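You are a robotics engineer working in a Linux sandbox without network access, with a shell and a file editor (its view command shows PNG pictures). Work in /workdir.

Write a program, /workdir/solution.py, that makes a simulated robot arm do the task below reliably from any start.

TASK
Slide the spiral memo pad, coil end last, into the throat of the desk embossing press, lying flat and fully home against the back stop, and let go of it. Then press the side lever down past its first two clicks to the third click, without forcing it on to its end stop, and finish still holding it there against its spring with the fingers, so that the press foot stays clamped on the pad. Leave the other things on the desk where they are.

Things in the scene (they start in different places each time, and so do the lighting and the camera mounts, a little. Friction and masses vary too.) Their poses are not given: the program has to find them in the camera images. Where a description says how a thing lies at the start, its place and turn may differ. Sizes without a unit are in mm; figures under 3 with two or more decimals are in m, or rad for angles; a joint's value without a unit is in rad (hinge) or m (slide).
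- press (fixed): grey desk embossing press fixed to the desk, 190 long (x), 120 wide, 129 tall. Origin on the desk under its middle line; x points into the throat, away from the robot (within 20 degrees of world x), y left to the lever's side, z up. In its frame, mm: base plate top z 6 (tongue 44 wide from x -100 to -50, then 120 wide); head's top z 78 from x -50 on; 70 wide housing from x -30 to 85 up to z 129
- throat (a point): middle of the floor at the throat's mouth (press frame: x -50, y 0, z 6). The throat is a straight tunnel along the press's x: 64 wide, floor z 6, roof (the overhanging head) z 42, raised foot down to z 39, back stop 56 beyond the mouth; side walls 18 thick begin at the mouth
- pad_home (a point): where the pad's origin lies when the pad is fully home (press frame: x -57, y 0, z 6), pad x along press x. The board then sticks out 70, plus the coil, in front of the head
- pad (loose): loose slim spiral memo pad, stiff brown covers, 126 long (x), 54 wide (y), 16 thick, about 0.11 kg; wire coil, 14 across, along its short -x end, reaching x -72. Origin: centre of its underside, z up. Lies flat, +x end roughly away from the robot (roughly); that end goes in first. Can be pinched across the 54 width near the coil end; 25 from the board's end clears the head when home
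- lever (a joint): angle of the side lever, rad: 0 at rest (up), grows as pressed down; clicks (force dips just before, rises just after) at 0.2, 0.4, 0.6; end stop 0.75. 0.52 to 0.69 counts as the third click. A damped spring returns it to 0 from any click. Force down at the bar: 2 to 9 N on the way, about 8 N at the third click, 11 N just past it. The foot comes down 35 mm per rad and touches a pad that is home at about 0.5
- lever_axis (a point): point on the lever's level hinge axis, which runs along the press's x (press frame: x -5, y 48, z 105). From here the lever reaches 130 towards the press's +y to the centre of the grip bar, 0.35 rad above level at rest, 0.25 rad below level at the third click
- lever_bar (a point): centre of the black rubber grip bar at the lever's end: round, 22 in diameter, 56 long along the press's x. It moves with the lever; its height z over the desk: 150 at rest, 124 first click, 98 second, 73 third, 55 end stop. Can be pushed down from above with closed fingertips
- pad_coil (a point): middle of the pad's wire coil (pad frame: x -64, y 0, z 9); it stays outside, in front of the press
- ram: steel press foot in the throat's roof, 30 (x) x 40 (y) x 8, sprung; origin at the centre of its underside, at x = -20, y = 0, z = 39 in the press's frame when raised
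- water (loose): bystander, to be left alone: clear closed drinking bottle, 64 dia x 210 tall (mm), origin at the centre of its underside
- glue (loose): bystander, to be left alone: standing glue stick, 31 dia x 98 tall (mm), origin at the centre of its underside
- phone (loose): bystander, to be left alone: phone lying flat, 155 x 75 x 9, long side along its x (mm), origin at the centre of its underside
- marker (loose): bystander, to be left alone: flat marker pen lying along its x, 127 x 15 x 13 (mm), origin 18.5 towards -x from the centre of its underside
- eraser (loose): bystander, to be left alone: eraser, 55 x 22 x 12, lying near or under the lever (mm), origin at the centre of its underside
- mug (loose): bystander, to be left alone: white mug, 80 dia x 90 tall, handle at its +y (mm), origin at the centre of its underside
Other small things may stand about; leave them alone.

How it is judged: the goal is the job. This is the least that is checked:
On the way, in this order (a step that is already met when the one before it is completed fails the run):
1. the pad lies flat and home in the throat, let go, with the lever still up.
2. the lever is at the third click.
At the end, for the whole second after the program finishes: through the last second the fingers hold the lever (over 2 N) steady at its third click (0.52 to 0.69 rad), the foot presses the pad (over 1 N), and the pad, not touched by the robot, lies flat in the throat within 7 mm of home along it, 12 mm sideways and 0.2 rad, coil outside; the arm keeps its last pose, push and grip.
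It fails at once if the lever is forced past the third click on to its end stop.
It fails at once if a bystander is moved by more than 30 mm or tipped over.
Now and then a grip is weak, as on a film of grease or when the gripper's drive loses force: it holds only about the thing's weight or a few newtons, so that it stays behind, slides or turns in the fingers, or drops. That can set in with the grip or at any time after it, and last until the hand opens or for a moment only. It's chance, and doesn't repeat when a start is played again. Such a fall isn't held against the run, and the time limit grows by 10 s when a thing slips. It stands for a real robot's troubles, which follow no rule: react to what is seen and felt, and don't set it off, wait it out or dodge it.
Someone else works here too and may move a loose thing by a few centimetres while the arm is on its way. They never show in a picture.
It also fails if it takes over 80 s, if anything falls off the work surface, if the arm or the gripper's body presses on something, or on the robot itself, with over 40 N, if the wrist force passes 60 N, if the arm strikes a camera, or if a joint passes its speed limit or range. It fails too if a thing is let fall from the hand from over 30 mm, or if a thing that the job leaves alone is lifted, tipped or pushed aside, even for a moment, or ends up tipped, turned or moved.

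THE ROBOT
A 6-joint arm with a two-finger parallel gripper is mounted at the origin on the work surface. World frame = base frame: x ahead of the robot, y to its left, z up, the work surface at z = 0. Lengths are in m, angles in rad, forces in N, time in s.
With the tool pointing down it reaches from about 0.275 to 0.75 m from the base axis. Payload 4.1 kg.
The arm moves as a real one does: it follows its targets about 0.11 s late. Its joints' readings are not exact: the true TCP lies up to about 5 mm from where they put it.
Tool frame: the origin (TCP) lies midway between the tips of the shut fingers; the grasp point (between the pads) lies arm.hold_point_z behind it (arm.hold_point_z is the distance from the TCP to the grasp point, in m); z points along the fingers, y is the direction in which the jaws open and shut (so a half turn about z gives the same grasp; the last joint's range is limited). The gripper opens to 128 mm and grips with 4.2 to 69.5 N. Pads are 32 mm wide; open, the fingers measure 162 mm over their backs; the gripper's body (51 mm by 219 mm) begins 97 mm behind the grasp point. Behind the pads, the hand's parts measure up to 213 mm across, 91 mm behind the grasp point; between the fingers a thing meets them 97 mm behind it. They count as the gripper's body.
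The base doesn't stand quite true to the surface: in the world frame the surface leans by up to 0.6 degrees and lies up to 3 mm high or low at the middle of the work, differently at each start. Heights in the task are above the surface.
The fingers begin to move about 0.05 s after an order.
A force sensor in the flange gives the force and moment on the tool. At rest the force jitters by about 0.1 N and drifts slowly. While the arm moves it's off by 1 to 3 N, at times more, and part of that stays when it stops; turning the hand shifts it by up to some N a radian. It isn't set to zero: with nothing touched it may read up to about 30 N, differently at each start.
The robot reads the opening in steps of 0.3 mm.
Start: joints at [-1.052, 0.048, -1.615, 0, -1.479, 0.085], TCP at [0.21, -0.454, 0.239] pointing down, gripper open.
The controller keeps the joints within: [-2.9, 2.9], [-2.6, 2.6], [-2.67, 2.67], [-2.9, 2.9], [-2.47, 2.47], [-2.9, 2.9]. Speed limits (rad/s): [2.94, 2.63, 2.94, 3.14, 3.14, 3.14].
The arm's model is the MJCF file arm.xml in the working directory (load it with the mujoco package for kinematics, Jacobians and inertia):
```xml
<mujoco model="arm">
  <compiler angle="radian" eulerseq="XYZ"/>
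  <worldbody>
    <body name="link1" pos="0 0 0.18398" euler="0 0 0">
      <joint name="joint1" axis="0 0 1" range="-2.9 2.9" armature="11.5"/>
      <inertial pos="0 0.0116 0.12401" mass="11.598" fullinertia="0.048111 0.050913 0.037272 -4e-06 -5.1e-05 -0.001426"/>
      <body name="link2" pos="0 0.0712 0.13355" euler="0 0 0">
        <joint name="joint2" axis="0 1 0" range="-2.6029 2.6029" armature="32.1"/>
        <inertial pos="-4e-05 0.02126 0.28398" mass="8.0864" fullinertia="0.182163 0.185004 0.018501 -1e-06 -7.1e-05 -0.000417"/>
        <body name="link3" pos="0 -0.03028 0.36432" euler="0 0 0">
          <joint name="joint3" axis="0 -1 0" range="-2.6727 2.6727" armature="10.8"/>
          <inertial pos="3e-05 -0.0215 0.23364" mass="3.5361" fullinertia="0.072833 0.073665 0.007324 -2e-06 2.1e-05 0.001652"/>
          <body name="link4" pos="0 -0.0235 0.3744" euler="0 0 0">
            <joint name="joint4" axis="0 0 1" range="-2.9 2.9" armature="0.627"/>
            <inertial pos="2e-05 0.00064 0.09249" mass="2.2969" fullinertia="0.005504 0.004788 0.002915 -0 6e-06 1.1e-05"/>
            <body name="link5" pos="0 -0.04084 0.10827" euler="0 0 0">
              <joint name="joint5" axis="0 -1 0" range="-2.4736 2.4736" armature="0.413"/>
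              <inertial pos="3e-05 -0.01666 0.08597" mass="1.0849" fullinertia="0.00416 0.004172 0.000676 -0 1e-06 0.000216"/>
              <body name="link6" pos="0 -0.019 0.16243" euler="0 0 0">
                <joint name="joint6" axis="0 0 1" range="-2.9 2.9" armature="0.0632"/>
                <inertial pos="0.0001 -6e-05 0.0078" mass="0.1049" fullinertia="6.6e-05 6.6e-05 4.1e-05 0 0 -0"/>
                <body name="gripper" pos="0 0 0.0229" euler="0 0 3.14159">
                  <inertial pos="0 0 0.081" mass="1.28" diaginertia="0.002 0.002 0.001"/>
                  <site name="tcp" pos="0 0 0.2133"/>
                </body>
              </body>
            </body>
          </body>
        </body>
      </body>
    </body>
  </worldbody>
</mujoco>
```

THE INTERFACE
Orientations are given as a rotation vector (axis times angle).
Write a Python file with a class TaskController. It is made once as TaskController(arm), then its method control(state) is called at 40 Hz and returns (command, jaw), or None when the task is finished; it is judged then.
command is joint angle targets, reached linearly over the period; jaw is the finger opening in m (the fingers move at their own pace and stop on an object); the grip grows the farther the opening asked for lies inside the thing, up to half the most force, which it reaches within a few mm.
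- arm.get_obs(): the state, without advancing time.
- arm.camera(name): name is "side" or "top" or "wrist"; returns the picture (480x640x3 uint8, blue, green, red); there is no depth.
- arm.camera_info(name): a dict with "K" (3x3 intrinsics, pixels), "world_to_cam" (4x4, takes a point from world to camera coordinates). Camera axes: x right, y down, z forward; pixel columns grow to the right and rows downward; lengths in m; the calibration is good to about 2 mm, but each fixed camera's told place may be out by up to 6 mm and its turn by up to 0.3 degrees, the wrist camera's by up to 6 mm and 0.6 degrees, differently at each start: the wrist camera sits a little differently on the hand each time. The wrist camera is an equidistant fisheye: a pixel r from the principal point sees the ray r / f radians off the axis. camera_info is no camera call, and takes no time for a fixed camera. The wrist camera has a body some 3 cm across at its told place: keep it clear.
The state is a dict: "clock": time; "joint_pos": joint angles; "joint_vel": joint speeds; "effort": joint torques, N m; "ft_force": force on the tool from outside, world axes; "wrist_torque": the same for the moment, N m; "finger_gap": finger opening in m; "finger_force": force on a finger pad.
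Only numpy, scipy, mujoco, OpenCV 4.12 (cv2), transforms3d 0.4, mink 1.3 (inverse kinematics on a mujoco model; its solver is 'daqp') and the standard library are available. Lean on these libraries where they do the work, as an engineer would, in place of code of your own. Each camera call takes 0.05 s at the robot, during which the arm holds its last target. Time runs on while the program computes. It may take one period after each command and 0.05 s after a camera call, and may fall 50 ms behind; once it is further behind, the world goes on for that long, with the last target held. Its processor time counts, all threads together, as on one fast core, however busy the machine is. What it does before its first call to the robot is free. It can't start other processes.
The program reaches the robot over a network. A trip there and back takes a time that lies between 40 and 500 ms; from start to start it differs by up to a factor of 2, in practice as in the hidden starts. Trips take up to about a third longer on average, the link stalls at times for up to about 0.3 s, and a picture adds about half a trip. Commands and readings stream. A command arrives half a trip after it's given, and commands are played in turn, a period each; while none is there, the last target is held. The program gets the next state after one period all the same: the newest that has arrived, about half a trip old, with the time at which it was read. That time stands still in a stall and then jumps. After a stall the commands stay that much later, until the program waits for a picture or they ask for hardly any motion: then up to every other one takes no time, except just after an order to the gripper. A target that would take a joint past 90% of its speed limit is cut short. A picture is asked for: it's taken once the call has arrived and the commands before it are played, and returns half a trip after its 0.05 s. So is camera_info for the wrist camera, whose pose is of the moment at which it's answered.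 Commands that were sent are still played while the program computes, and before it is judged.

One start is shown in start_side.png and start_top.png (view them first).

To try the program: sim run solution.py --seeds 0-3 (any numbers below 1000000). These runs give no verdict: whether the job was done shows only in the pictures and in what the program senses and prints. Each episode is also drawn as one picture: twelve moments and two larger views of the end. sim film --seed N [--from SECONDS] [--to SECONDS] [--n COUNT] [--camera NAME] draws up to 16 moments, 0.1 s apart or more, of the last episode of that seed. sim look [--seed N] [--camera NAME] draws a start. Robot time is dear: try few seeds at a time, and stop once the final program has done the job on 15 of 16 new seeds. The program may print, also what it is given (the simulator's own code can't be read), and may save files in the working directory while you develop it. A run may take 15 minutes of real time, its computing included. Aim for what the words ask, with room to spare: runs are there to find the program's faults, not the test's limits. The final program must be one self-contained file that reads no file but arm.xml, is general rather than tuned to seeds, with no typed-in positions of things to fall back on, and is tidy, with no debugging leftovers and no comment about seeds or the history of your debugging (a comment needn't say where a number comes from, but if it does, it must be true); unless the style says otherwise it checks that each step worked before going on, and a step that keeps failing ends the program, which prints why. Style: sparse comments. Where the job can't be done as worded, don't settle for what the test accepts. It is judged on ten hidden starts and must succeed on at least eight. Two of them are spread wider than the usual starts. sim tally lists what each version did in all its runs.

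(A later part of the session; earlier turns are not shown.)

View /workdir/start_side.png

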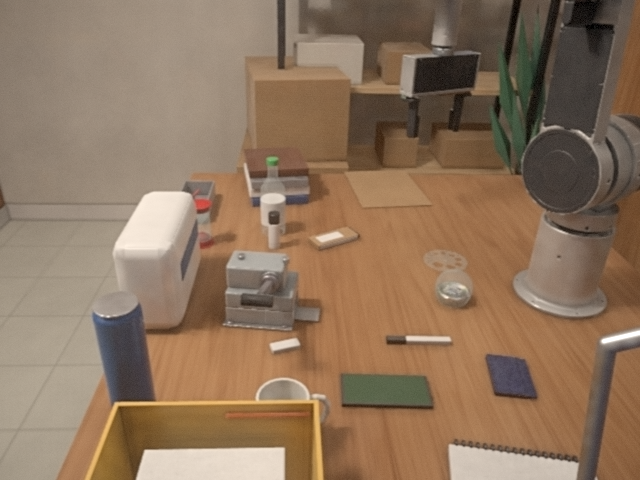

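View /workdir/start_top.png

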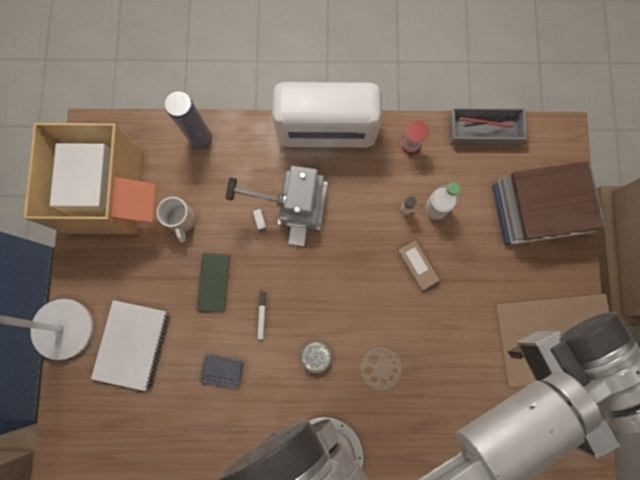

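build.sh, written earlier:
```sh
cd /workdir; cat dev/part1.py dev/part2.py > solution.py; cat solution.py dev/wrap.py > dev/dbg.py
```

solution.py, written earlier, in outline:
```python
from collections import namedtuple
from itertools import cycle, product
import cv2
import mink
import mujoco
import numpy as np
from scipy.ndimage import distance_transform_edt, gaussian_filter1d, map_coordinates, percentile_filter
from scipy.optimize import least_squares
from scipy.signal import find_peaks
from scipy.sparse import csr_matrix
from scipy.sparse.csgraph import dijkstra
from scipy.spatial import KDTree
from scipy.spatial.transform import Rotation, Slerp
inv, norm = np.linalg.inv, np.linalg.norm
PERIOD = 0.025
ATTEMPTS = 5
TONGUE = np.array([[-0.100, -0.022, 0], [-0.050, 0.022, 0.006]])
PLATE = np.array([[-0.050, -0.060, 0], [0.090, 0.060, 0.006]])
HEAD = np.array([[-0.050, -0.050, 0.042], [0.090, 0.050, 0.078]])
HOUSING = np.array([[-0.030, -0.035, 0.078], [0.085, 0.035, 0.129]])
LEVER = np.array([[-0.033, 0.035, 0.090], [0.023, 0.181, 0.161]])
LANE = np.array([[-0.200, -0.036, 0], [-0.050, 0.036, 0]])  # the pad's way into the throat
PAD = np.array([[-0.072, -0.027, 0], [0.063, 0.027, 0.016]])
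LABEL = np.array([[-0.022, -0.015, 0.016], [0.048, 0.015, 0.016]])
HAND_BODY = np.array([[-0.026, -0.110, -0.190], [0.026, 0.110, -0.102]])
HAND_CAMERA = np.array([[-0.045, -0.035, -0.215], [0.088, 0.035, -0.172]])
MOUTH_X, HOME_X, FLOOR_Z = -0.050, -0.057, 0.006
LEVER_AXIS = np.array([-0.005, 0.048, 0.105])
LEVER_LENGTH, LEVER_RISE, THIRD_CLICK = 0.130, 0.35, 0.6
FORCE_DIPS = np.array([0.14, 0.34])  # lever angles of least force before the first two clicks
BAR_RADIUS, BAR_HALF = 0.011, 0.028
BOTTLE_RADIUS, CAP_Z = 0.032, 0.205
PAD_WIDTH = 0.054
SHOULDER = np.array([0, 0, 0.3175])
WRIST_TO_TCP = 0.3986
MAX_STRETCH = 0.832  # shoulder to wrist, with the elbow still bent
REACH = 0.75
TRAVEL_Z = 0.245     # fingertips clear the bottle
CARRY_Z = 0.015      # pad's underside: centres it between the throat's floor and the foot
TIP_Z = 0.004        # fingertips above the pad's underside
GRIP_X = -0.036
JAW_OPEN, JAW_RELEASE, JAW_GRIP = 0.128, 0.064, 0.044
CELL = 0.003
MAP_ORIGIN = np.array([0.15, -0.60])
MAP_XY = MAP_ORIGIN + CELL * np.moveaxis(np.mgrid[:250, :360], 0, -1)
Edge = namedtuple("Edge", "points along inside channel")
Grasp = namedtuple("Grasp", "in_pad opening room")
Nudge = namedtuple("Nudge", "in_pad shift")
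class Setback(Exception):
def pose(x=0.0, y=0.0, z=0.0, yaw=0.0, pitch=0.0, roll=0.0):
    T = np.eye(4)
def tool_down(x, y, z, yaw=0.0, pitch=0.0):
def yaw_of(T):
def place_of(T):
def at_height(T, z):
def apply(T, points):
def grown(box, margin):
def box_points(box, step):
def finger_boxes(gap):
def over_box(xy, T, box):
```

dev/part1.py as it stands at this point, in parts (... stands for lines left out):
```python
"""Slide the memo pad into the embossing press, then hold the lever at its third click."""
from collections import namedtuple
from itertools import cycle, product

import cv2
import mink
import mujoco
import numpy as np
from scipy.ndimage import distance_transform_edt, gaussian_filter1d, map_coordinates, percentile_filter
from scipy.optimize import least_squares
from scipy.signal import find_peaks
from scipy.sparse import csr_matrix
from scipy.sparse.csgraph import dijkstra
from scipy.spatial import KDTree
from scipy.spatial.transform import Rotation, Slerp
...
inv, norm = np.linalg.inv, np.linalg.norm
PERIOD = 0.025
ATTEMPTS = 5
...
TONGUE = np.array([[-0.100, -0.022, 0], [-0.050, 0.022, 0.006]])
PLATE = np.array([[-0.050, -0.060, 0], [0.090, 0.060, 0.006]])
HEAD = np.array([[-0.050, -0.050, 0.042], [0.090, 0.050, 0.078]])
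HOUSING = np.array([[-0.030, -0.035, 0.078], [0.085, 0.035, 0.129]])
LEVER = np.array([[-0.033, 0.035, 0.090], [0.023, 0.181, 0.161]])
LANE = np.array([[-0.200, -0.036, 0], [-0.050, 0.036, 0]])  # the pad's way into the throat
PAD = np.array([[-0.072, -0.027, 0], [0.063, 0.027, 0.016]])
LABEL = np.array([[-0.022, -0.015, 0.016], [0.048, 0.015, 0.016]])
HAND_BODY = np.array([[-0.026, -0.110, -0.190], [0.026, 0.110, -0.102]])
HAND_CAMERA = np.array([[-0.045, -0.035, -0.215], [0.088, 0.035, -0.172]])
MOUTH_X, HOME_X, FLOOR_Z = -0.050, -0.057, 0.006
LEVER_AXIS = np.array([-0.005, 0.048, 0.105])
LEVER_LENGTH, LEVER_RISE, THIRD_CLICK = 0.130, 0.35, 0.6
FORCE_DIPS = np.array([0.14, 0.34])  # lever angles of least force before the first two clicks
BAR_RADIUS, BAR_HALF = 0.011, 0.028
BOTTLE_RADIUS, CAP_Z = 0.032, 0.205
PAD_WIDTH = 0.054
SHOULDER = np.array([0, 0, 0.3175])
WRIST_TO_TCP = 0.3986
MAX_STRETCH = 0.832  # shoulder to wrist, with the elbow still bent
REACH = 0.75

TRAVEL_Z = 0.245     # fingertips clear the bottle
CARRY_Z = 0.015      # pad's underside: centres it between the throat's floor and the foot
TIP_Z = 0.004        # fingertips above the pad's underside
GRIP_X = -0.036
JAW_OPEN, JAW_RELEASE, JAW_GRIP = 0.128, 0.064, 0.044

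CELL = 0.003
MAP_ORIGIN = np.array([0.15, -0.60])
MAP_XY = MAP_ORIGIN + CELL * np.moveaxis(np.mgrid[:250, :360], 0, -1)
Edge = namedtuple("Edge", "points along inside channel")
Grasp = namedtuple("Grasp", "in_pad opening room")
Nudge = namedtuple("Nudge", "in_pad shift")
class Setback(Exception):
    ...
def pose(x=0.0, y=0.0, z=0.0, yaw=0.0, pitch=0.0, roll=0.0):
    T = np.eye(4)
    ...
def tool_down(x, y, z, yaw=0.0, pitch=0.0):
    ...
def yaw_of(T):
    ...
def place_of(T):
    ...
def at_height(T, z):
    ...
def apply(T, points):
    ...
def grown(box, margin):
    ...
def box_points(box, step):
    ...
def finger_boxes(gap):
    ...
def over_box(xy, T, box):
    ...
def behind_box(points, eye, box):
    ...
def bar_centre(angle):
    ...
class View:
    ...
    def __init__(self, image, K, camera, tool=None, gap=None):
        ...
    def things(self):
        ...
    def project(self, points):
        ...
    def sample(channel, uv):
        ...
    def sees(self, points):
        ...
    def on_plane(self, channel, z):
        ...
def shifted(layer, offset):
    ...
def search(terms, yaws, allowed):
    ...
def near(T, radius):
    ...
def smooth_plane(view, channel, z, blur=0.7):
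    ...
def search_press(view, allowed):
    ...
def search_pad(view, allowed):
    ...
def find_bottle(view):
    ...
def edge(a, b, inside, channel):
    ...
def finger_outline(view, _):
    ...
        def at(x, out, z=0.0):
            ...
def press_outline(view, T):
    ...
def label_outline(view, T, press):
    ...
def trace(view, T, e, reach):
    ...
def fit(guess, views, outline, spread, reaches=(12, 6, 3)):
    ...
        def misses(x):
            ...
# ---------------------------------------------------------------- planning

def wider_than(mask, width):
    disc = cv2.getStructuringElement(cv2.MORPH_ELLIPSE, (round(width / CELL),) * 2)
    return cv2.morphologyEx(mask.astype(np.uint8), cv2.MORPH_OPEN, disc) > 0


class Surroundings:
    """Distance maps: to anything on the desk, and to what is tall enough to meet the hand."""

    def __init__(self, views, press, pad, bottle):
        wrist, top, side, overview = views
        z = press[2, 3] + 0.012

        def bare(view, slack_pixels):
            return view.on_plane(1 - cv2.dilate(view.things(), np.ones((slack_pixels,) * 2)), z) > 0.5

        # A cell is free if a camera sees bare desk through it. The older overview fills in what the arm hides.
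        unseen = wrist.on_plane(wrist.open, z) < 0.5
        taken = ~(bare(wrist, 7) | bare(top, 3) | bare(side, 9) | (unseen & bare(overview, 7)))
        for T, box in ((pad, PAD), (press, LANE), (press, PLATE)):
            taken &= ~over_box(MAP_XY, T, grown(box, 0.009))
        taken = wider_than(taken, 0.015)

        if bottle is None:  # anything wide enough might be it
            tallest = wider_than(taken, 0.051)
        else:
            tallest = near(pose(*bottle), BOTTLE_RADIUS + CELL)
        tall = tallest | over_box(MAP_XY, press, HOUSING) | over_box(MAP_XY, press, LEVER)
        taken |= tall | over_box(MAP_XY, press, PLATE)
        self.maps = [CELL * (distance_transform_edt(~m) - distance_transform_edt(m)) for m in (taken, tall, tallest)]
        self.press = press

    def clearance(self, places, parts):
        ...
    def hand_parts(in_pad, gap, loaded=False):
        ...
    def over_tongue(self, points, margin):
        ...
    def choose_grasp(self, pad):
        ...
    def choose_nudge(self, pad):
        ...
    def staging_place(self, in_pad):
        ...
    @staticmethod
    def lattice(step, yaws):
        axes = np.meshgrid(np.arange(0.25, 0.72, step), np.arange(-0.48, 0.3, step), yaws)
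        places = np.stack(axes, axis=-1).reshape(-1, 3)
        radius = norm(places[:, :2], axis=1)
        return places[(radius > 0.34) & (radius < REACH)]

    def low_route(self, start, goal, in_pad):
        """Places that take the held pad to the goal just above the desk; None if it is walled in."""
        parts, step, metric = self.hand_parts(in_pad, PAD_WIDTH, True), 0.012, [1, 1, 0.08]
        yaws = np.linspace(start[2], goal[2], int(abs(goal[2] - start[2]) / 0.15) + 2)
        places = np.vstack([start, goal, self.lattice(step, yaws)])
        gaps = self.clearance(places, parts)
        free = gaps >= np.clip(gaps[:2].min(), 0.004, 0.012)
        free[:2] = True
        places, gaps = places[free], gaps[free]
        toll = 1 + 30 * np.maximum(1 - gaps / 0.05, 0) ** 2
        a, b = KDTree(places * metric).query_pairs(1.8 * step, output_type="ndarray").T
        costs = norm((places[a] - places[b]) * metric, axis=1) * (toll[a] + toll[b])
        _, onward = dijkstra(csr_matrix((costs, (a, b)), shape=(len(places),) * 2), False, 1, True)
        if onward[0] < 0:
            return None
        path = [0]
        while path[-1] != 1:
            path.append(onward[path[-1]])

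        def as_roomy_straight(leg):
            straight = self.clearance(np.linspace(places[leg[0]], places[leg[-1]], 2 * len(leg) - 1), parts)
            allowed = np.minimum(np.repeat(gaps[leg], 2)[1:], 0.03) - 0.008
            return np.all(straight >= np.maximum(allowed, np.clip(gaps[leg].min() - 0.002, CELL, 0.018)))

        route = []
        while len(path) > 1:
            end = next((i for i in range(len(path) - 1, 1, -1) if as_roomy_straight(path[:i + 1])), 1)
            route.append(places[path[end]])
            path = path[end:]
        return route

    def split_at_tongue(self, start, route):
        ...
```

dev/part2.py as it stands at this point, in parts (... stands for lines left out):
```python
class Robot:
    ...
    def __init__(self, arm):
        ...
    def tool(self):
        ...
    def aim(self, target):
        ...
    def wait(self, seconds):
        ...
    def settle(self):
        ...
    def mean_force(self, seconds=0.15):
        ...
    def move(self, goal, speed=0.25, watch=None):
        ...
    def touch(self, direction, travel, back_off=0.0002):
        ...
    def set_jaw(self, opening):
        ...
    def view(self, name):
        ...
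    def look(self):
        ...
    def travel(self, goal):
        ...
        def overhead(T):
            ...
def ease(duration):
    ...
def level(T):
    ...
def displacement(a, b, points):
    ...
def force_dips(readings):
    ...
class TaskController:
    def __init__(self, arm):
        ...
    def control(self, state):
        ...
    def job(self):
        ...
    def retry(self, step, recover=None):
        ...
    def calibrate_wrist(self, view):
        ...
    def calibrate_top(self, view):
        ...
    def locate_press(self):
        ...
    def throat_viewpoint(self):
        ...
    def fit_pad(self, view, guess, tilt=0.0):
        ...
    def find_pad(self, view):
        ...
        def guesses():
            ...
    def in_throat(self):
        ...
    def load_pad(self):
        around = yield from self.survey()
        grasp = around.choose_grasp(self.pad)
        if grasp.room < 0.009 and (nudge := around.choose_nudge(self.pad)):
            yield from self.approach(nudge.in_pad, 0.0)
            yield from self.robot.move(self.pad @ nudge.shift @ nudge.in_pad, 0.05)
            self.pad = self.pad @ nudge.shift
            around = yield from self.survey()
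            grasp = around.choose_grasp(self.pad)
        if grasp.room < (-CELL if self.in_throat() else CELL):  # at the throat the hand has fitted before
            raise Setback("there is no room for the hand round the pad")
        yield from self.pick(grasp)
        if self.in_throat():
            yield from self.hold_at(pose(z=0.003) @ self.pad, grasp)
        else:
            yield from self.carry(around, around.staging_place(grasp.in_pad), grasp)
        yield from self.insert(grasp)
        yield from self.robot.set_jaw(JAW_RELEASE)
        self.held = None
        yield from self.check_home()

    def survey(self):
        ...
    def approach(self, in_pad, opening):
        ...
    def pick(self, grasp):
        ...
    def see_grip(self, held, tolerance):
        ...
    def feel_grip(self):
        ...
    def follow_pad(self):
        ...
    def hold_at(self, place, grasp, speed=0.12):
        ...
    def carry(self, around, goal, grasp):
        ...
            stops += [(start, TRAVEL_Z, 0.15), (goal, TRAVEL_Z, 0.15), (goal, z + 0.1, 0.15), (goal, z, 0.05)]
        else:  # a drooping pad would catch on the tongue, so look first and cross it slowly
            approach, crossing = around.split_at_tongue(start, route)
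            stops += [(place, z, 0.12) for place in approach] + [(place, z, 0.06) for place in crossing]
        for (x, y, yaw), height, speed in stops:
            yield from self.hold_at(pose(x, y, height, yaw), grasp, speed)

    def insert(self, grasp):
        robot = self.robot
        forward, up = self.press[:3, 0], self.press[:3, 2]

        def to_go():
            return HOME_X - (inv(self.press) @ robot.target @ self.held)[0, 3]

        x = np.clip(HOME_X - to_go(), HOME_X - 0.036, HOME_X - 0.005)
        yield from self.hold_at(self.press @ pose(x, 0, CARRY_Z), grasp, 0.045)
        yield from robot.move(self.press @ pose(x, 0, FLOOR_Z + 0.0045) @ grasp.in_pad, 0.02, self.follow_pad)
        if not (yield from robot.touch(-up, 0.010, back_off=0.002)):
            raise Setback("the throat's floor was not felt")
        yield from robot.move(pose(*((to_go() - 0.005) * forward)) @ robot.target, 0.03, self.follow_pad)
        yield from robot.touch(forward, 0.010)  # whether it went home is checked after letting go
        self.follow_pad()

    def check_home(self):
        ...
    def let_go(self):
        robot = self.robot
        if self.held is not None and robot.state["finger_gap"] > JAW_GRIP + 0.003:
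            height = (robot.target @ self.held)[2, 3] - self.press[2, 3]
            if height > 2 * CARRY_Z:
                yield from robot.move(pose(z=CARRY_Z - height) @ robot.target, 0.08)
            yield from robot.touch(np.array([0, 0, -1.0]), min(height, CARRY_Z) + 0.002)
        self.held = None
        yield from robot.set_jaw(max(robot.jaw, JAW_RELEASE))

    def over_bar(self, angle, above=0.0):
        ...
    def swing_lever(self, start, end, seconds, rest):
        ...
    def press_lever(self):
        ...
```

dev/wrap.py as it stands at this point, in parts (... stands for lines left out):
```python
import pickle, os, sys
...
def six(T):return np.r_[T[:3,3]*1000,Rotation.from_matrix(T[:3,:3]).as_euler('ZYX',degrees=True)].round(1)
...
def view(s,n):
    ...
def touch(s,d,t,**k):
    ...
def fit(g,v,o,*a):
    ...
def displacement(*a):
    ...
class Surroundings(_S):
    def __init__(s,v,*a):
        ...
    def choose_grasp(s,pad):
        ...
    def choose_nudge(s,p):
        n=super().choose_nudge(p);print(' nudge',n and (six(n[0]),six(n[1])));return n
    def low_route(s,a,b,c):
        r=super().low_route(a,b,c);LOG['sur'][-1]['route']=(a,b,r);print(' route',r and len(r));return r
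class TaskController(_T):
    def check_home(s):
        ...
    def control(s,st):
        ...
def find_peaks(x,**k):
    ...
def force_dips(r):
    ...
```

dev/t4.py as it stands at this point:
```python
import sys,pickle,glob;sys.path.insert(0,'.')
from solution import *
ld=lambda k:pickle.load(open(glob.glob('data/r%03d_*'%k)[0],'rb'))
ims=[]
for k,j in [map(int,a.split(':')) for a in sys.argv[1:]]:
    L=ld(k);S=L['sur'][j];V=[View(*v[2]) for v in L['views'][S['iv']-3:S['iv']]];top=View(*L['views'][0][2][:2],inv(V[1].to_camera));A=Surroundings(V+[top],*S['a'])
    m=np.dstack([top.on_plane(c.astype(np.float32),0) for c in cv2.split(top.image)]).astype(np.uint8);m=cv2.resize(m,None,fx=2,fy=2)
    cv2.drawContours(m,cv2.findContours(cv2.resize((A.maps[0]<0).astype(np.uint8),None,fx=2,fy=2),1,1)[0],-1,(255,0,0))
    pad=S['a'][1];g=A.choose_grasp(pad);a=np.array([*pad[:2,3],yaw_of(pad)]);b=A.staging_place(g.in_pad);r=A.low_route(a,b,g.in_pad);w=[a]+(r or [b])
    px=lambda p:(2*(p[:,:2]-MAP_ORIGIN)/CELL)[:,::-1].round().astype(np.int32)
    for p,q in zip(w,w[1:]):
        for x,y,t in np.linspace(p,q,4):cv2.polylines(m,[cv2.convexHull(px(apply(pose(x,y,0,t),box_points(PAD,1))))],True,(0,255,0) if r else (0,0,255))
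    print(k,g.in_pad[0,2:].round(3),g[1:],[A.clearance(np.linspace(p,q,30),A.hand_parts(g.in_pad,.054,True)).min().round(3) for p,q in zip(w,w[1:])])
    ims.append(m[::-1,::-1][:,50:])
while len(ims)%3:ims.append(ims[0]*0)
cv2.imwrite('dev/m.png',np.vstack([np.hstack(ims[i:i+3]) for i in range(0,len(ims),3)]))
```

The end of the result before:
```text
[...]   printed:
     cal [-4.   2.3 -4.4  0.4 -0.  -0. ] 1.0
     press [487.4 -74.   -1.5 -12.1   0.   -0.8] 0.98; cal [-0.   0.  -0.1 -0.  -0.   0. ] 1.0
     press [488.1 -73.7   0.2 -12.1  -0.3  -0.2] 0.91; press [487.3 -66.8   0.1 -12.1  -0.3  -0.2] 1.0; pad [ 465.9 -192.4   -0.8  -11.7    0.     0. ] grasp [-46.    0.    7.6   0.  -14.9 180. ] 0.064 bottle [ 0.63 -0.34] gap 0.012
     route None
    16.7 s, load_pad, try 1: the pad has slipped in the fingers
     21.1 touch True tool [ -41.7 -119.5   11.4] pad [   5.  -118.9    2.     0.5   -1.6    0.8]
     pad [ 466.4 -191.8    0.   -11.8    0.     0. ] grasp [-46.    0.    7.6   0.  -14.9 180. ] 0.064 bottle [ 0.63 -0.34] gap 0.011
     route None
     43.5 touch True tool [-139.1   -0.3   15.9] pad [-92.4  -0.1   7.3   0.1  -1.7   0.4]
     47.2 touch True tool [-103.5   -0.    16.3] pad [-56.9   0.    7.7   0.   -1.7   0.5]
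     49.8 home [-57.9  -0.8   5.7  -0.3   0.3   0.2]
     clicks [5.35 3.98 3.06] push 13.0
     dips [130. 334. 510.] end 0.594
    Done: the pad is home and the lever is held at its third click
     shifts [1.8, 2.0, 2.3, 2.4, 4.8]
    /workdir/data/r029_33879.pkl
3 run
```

```bash
cd /workdir; python dev/t4.py 27:0 27:1 28:1 29:0 8:0 10:0; cp dev/m.png dev/m1.png; cat > dev/t7.py <<'E'
import sys,pickle,glob;sys.path.insert(0,'.')
from solution import *
np.set_printoptions(precision=1,suppress=True,linewidth=200)
def six(T):return np.r_[T[:3,3]*1000,Rotation.from_matrix(T[:3,:3]).as_euler('ZYX',degrees=True)].round(1)
for k in map(int,sys.argv[1:]):
    L=pickle.load(open(glob.glob('data/r%03d_*'%k)[0],'rb'));G=None
    for t,n,a in L['views']:
        if n=='wrist' and abs(a[4]-.054)<.003:
            v=View(*a)
            if G is None:G=inv(v.tool)@L['sur'][0]['a'][1]
            T,s=fit(v.tool@G,[v],lambda v,T:label_outline(v,T,L['press']),(0.01, 0.01, 0.005, 0.1,.05,.05));print(k,round(t,1),six(inv(v.tool@G)@T),s.min(),six(v.tool)[2])
    print([(round(s['clock'],1),round(s['finger_force'])) for s,_,_ in L['st'][::4] if abs(s['finger_gap']-.054)<.001 and s['finger_force']<33])
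E
python dev/t7.py 29 21 24
```

View /workdir/dev/m1.png

```text
27 [ 0.    -0.036] (0.1, np.float64(-0.008485281374238571)) [np.float64(-0.008), np.float64(0.008), np.float64(0.024), np.float64(0.024), np.float64(0.039)]
27 [ 0.    -0.036] (0.085, np.float64(0.03)) [np.float64(-0.033)]
28 [ 0.    -0.036] (0.1, np.float64(0.042)) [np.float64(-0.015)]
29 [ 0.257 -0.046] (0.064, np.float64(0.012)) [np.float64(-0.039)]
8 [ 0.    -0.036] (0.1, np.float64(0.06356886030125128)) [np.float64(-0.012)]
10 [ 0.257 -0.046] (0.064, np.float64(0.012369316876852983)) [np.float64(-0.03)]
29 15.3 [ 1.9  1.7  0.6  0.2 -1.9  0.6] 1.0 9.0
29 16.7 [ 1.3  1.6 -2.   0.1  0.7  0.4] 1.0 23.3
29 29.5 [ 1.8  1.6  1.1  0.1 -1.7  0.4] 1.0 8.7
29 30.9 [ 1.8  1.7  1.2  0.1 -1.7  0.5] 1.0 23.1
29 33.1 [ 1.8  1.7  1.2  0.1 -1.5  0.6] 1.0 251.8
29 35.0 [ 1.7  1.6  1.5  0.1 -1.1  0.2] 1.0 252.6
29 36.8 [ 1.7  1.5  1.5  0.1 -1.1  0.2] 1.0 123.1
29 39.3 [ 1.7  1.6  1.6  0.1 -1.   0.3] 1.0 23.1
29 40.8 [ 1.6  1.5  1.6  0.1 -1.  -0. ] 1.0 22.1
[(14.6, 15), (14.7, 12), (14.8, 12), (14.9, 12), (15.4, 12), (15.5, 12), (15.6, 12), (15.7, 12), (15.8, 12)]
21 15.4 [ 2.3  1.2 -2.6  0.1 -0.6 -0.6] 1.0 3.4
21 16.6 [ 1.3  1.1 -5.8  0.1  2.9 -0.9] 1.0 18.1
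21 27.4 [ 2.3  1.2 -2.7  0.  -0.7 -0.5] 1.0 3.5
21 28.6 [ 2.3  1.2 -2.7  0.  -0.7 -0.6] 1.0 18.2
21 32.0 [ 2.3  1.2 -2.8  0.  -0.7 -0.6] 1.0 21.9
21 33.6 [ 2.3  1.2 -2.8  0.  -0.9 -0.6] 1.0 21.7
21 34.8 [ 2.3  1.4 -2.  -0.   0.5  0.2] 1.0 21.6
[(14.7, 24), (14.8, 21), (14.9, 21), (15.0, 21), (15.1, 21), (15.2, 21), (15.6, 21), (15.7, 21), (15.8, 21), (15.9, 21), (43.1, 0)]
24 15.0 [-0.7  2.4  0.2  0.1  1.1  1.2] 1.0 2.4
24 16.3 [-0.7  2.4  0.2  0.1  1.2  1.1] 1.0 17.1
24 25.7 [-0.8  2.3  0.2  0.   1.3  1. ] 1.0 2.4
24 27.0 [-0.8  2.3  0.2  0.   1.3  0.9] 1.0 17.1
24 29.7 [-0.8  2.3  0.2  0.   1.3  1. ] 1.0 19.1
24 31.2 [-0.8  2.3  0.2  0.   1.3  1. ] 1.0 19.1
24 33.0 [-0.9  2.  -0.5  0.1  0.6 -0.2] 1.0 19.6
[(14.0, 0), (16.3, 8), (38.8, 2)]
```

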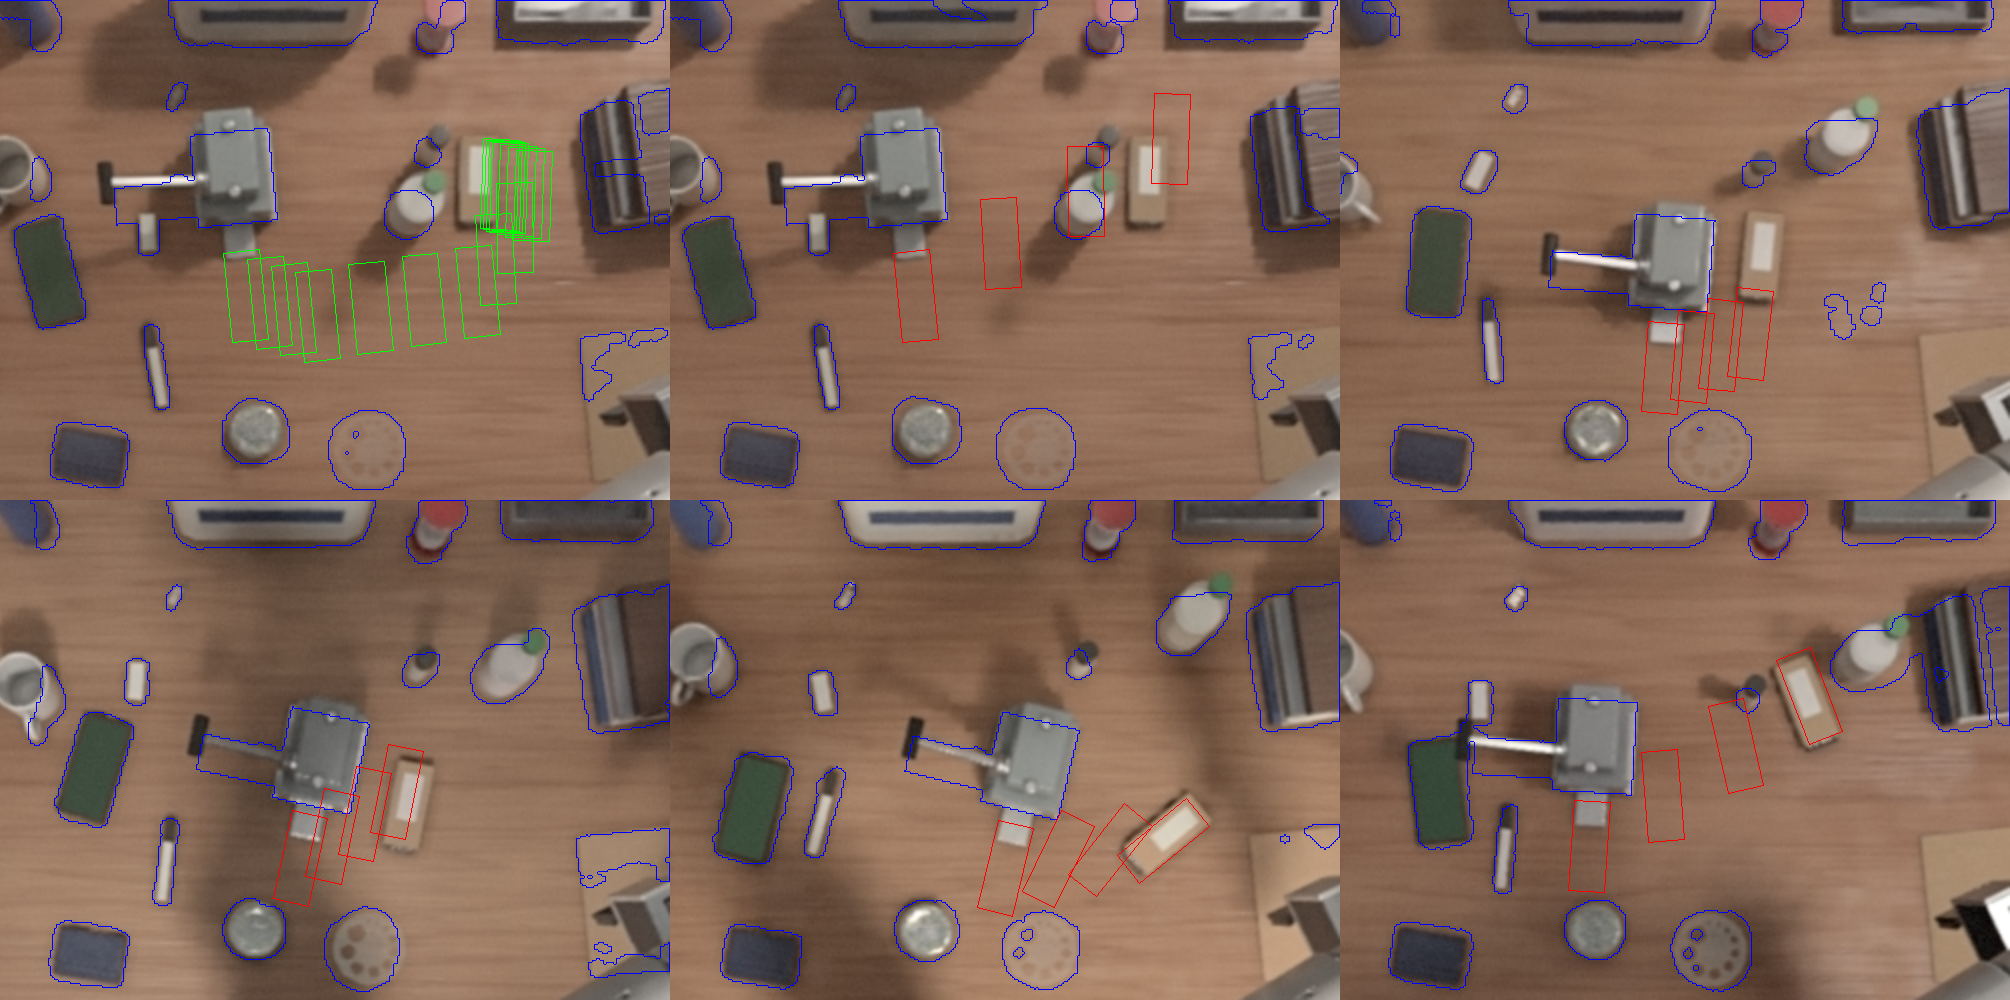

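```bash
cd /workdir; python - <<'E'
def rep(s,a,b):
    assert s.count(a)==1,a
    return s.replace(a,b)
s=open('dev/part1.py').read()
s=rep(s,"from itertools","from copy import copy\nfrom itertools")
s=rep(s,"TIP_Z = 0.004 ","SKIM_Z = 0.028       # pad's underside, when it has to pass over flat things\nTIP_Z = 0.004 ")
s=rep(s,'''        def bare(view, slack_pixels):
''','''        def bare(view, slack_pixels, z=z):
''')
s=rep(s,'''        taken = wider_than(taken, 0.015)
''','''        taken = wider_than(taken, 0.015)
        _, blobs = cv2.connectedComponents(taken.astype(np.uint8))
        seen_over = np.bincount(blobs.ravel(), bare(side, 3, press[2, 3] + SKIM_Z).ravel()) / np.bincount(blobs.ravel())
        flat = (seen_over > 0.25)[blobs] & np.isin(blobs, blobs[wider_than(taken, 0.09)])
''')
s=rep(s,'''        taken |= tall | over_box(MAP_XY, press, PLATE)
        self.maps = [CELL * (distance_transform_edt(~m) - distance_transform_edt(m)) for m in (taken, tall, tallest)]
        self.press = press
''','''        known = tall | over_box(MAP_XY, press, PLATE)
        self.maps = [distance_map(mask) for mask in (taken | known, tall, tallest)]
        self.press, self.standing = press, (taken & ~flat) | known

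    def without_flat_things(self):
        other = copy(self)
        other.maps = [distance_map(self.standing), *self.maps[1:]]
        return other
''')
s=rep(s,"class Surroundings:",'''def distance_map(mask):
    return CELL * (distance_transform_edt(~mask) - distance_transform_edt(mask))


class Surroundings:''')
s=rep(s,"(radius < REACH)","(radius < REACH + 0.03)")
s=rep(s,"np.arange(0.25, 0.72, step)","np.arange(0.25, 0.75, step)")
s=rep(s,"(radius > 0.34)","(radius > 0.33)")
s=rep(s,"free = gaps >= np.clip(gaps[:2].min(), 0.004, 0.012)","free = gaps >= least")
s=rep(s,"def low_route(self, start, goal, in_pad):","def low_route(self, start, goal, in_pad, least):")
s=rep(s,"toll = 1 + 30 * np.maximum(1 - gaps / 0.05, 0) ** 2","toll = 1 + 30 * np.maximum(1 - gaps / 0.05, 0) ** 2 + 200 * np.maximum(1 - gaps / 0.015, 0)")
open('dev/part1.py','w').write(s)

s=open('dev/part2.py').read()
a=s.index("    def carry");b=s.index("    def insert")
s=s[:a]+'''    def carry(self, around, grasp):
        """Bring the held pad to the front of the throat, as low as the things on the desk allow."""
        start, rest, desk = place_of(self.pad), self.pad[2, 3], self.press[2, 3]

        def go(place, z, speed):
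            return self.hold_at(pose(*place[:2], z, place[2]), grasp, speed)

        for space, height, least in ((around, CARRY_Z, 0.012), (around.without_flat_things(), SKIM_Z, 0.006)):
            goal = space.staging_place(grasp.in_pad)
            route = space.low_route(start, goal, grasp.in_pad, least)
            if route:
                break
        yield from go(start, rest + height, 0.03)
        if route:
            approach, crossing = around.split_at_tongue(start, route)
            for place in approach:
                yield from go(place, desk + height, 0.12)
            for place in crossing:  # slowly: a drooping pad would catch on the tongue
                yield from go(place, desk + height, 0.06)
        else:
            yield from go(start, TRAVEL_Z, 0.15)
            above_start = self.robot.target
            try:
                yield from go(goal, TRAVEL_Z, 0.15)
            except Setback:
                yield from self.robot.move(above_start)
                raise
        if height != CARRY_Z:
            yield from go(goal, desk + CARRY_Z, 0.08)

'''+s[b:]
s=rep(s,"self.carry(around, around.staging_place(grasp.in_pad), grasp)","self.carry(around, grasp)")
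s=rep(s,'''            if height > 2 * CARRY_Z:
                yield from robot.move(pose(z=CARRY_Z - height) @ robot.target, 0.08)
            yield from robot.touch(np.array([0, 0, -1.0]), min(height, CARRY_Z) + 0.002)
''','''            with suppress(Setback):  # a pad that hangs in the fingers lands early
                if height > CARRY_Z + 0.005:
                    yield from robot.move(pose(z=CARRY_Z - height) @ robot.target, 0.008 + 0.2 * height)
                yield from robot.touch(np.array([0, 0, -1.0]), min(height, CARRY_Z) + 0.002)
''')
open('dev/part2.py','w').write(s)
s=open('dev/part1.py').read();s=rep(s,"from copy","from contextlib import suppress\nfrom copy");open('dev/part1.py','w').write(s)
s=open('dev/wrap.py').read();s=s.replace("low_route(s,a,b,c)","low_route(s,a,b,*c)").replace("low_route(a,b,c)","low_route(a,b,*c)");open('dev/wrap.py','w').write(s)
s=open('dev/t4.py').read()
s=rep(s,"*S['a'])\n","*S['a']).without_flat_things()\n");s=rep(s,"A.low_route(a,b,g.in_pad)","A.low_route(a,b,g.in_pad,.006)");open('dev/t4.py','w').write(s)
E
sh dev/build.sh; python dev/t4.py 9:0 27:1 28:1 29:0 8:0 10:0
```

View /workdir/dev/m.png

```text
9 [ 0.    -0.024] (0.064, np.float64(0.02683281572999748)) [np.float64(0.023), np.float64(0.024), np.float64(0.008)]
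27 [ 0.    -0.036] (0.085, np.float64(0.03)) [np.float64(0.023), np.float64(0.024), np.float64(0.023), np.float64(0.039)]
28 [ 0.    -0.036] (0.1, np.float64(0.042)) [np.float64(0.024), np.float64(0.021)]
29 [ 0.257 -0.046] (0.064, np.float64(0.012)) [np.float64(-0.039)]
8 [ 0.    -0.036] (0.1, np.float64(0.06356886030125128)) [np.float64(-0.012)]
10 [ 0.257 -0.046] (0.064, np.float64(0.012369316876852983)) [np.float64(-0.03)]
```

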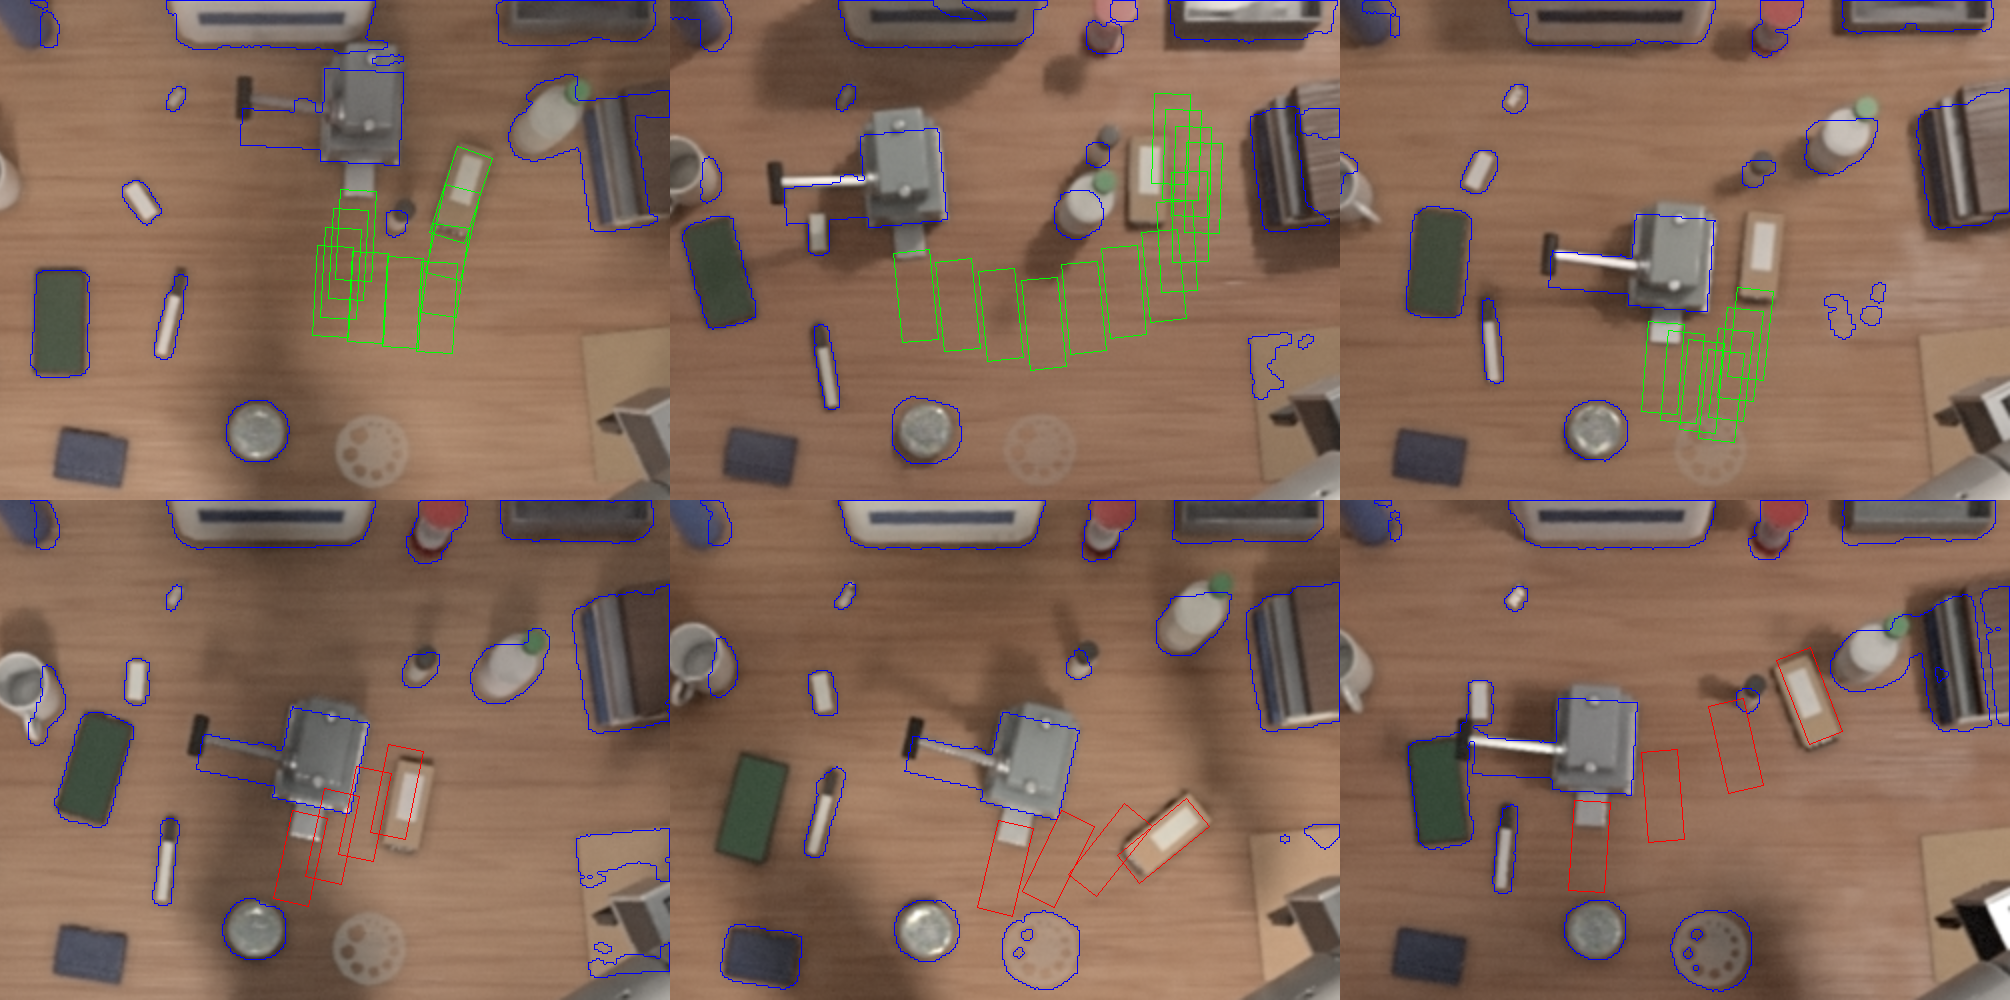

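```bash
cd /workdir; python - <<'E'
def rep(s,a,b):
    assert s.count(a)==1,a
    return s.replace(a,b)
s=open('dev/part1.py').read()
s=rep(s,'''        places = np.vstack([start, goal, self.lattice(step, yaws)])
''','''        exits = [end + d * np.array([np.cos(end[2] + turn), np.sin(end[2] + turn), 0])  # ways out of tight spots
                 for end, turn, d in product((start, goal), np.arange(16) * np.pi / 8, step * np.arange(1, 11))]
        places = np.vstack([start, goal, exits, self.lattice(step, yaws)])
''')
s=rep(s,"bare(side, 3, press","bare(side, 1, press")
s=rep(s,"(seen_over > 0.25)","(seen_over > 0.2)");s=rep(s,"wider_than(taken, 0.09)","wider_than(taken, 0.099)")
open('dev/part1.py','w').write(s)
E
sh dev/build.sh; python dev/t4.py 9:0 23:0 28:1 29:0 8:0 10:0
```

View /workdir/dev/m.png

```text
9 [ 0.    -0.024] (0.064, np.float64(0.02683281572999748)) [np.float64(0.023), np.float64(0.025), np.float64(0.027), np.float64(0.008)]
23 [ 0.    -0.036] (0.1, np.float64(0.1234382436686459)) [np.float64(0.021), np.float64(0.018)]
28 [ 0.    -0.036] (0.1, np.float64(0.042)) [np.float64(0.028), np.float64(0.021)]
29 [ 0.257 -0.046] (0.064, np.float64(0.012)) [np.float64(-0.039)]
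8 [ 0.    -0.036] (0.1, np.float64(0.06356886030125128)) [np.float64(-0.012)]
10 [ 0.257 -0.046] (0.064, np.float64(0.012369316876852983)) [np.float64(-0.03)]
```

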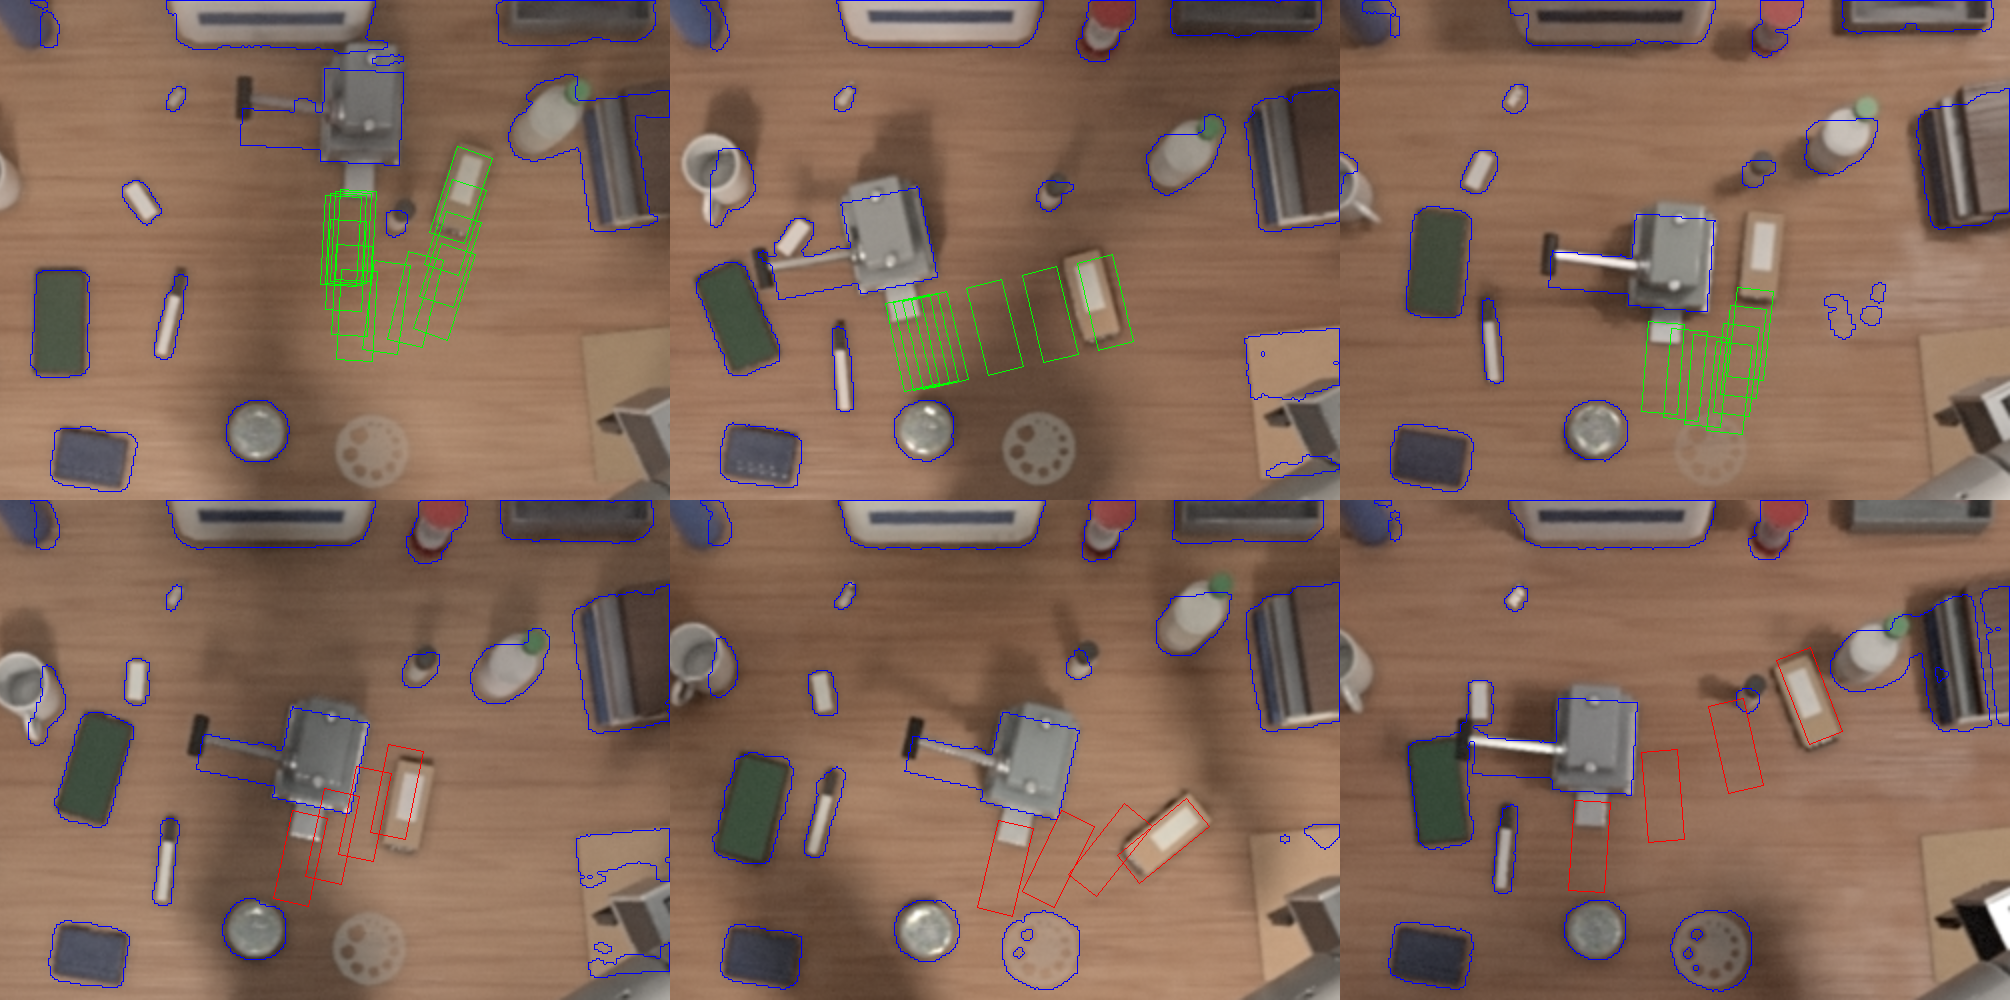

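```bash
cd /workdir; cat > dev/t8.py <<'E'
import sys,pickle,glob;sys.path.insert(0,'.')
from solution import *
ims=[]
for k in (29,8,10):
    L=pickle.load(open(glob.glob('data/r%03d_*'%k)[0],'rb'));S=L['sur'][0];V=[View(*v[2]) for v in L['views'][S['iv']-3:S['iv']]];top=View(*L['views'][0][2][:2],inv(V[1].to_camera))
    A=Surroundings(V+[top],*S['a']).without_flat_things();pad=S['a'][1];g=A.choose_grasp(pad);P=A.hand_parts(g.in_pad,.054,True);b=A.staging_place(g.in_pad);G=pose(b[0],b[1],0,b[2])
    print(k,'back',[int(1000*A.clearance(place_of(pad@pose(-d)),P)) for d in np.arange(0,.16,.012)],'side',[int(1000*A.clearance(place_of(G@pose(0,-d)),P)) for d in np.arange(0,.16,.012)],norm(b[:2]))
    v=V[2];ims.append((v.image*(1-.5*v.things()[...,None])).astype(np.uint8))
cv2.imwrite('dev/m.png',np.hstack(ims))
E
python dev/t8.py
```

View /workdir/dev/m.png

```text
29 back [15, 16, 19, 25, 33, 33, 33, 34, 34, 33, 33, 40, 46, 55] side [-6, -6, -4, 3, 12, 12, 13, 12, 17, 27, 38, 47, 59, 71] 0.36892308039832195
8 back [63, 56, 51, 48, 46, 46, 44, 30, 18, 8, -6, -15, -25, -32] side [12, 6, -6, -15, -18, -18, -21, -18, -18, -21, -18, -15, -10, -6] 0.3649872471561775
10 back [16, 17, 15, 16, 16, 16, 19, 25, 32, 39, 47, 58, 69, 78] side [-6, -3, 4, -3, -6, -6, -6, -3, 6, 15, 9, 4, 3, 3] 0.3854240281821331
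```

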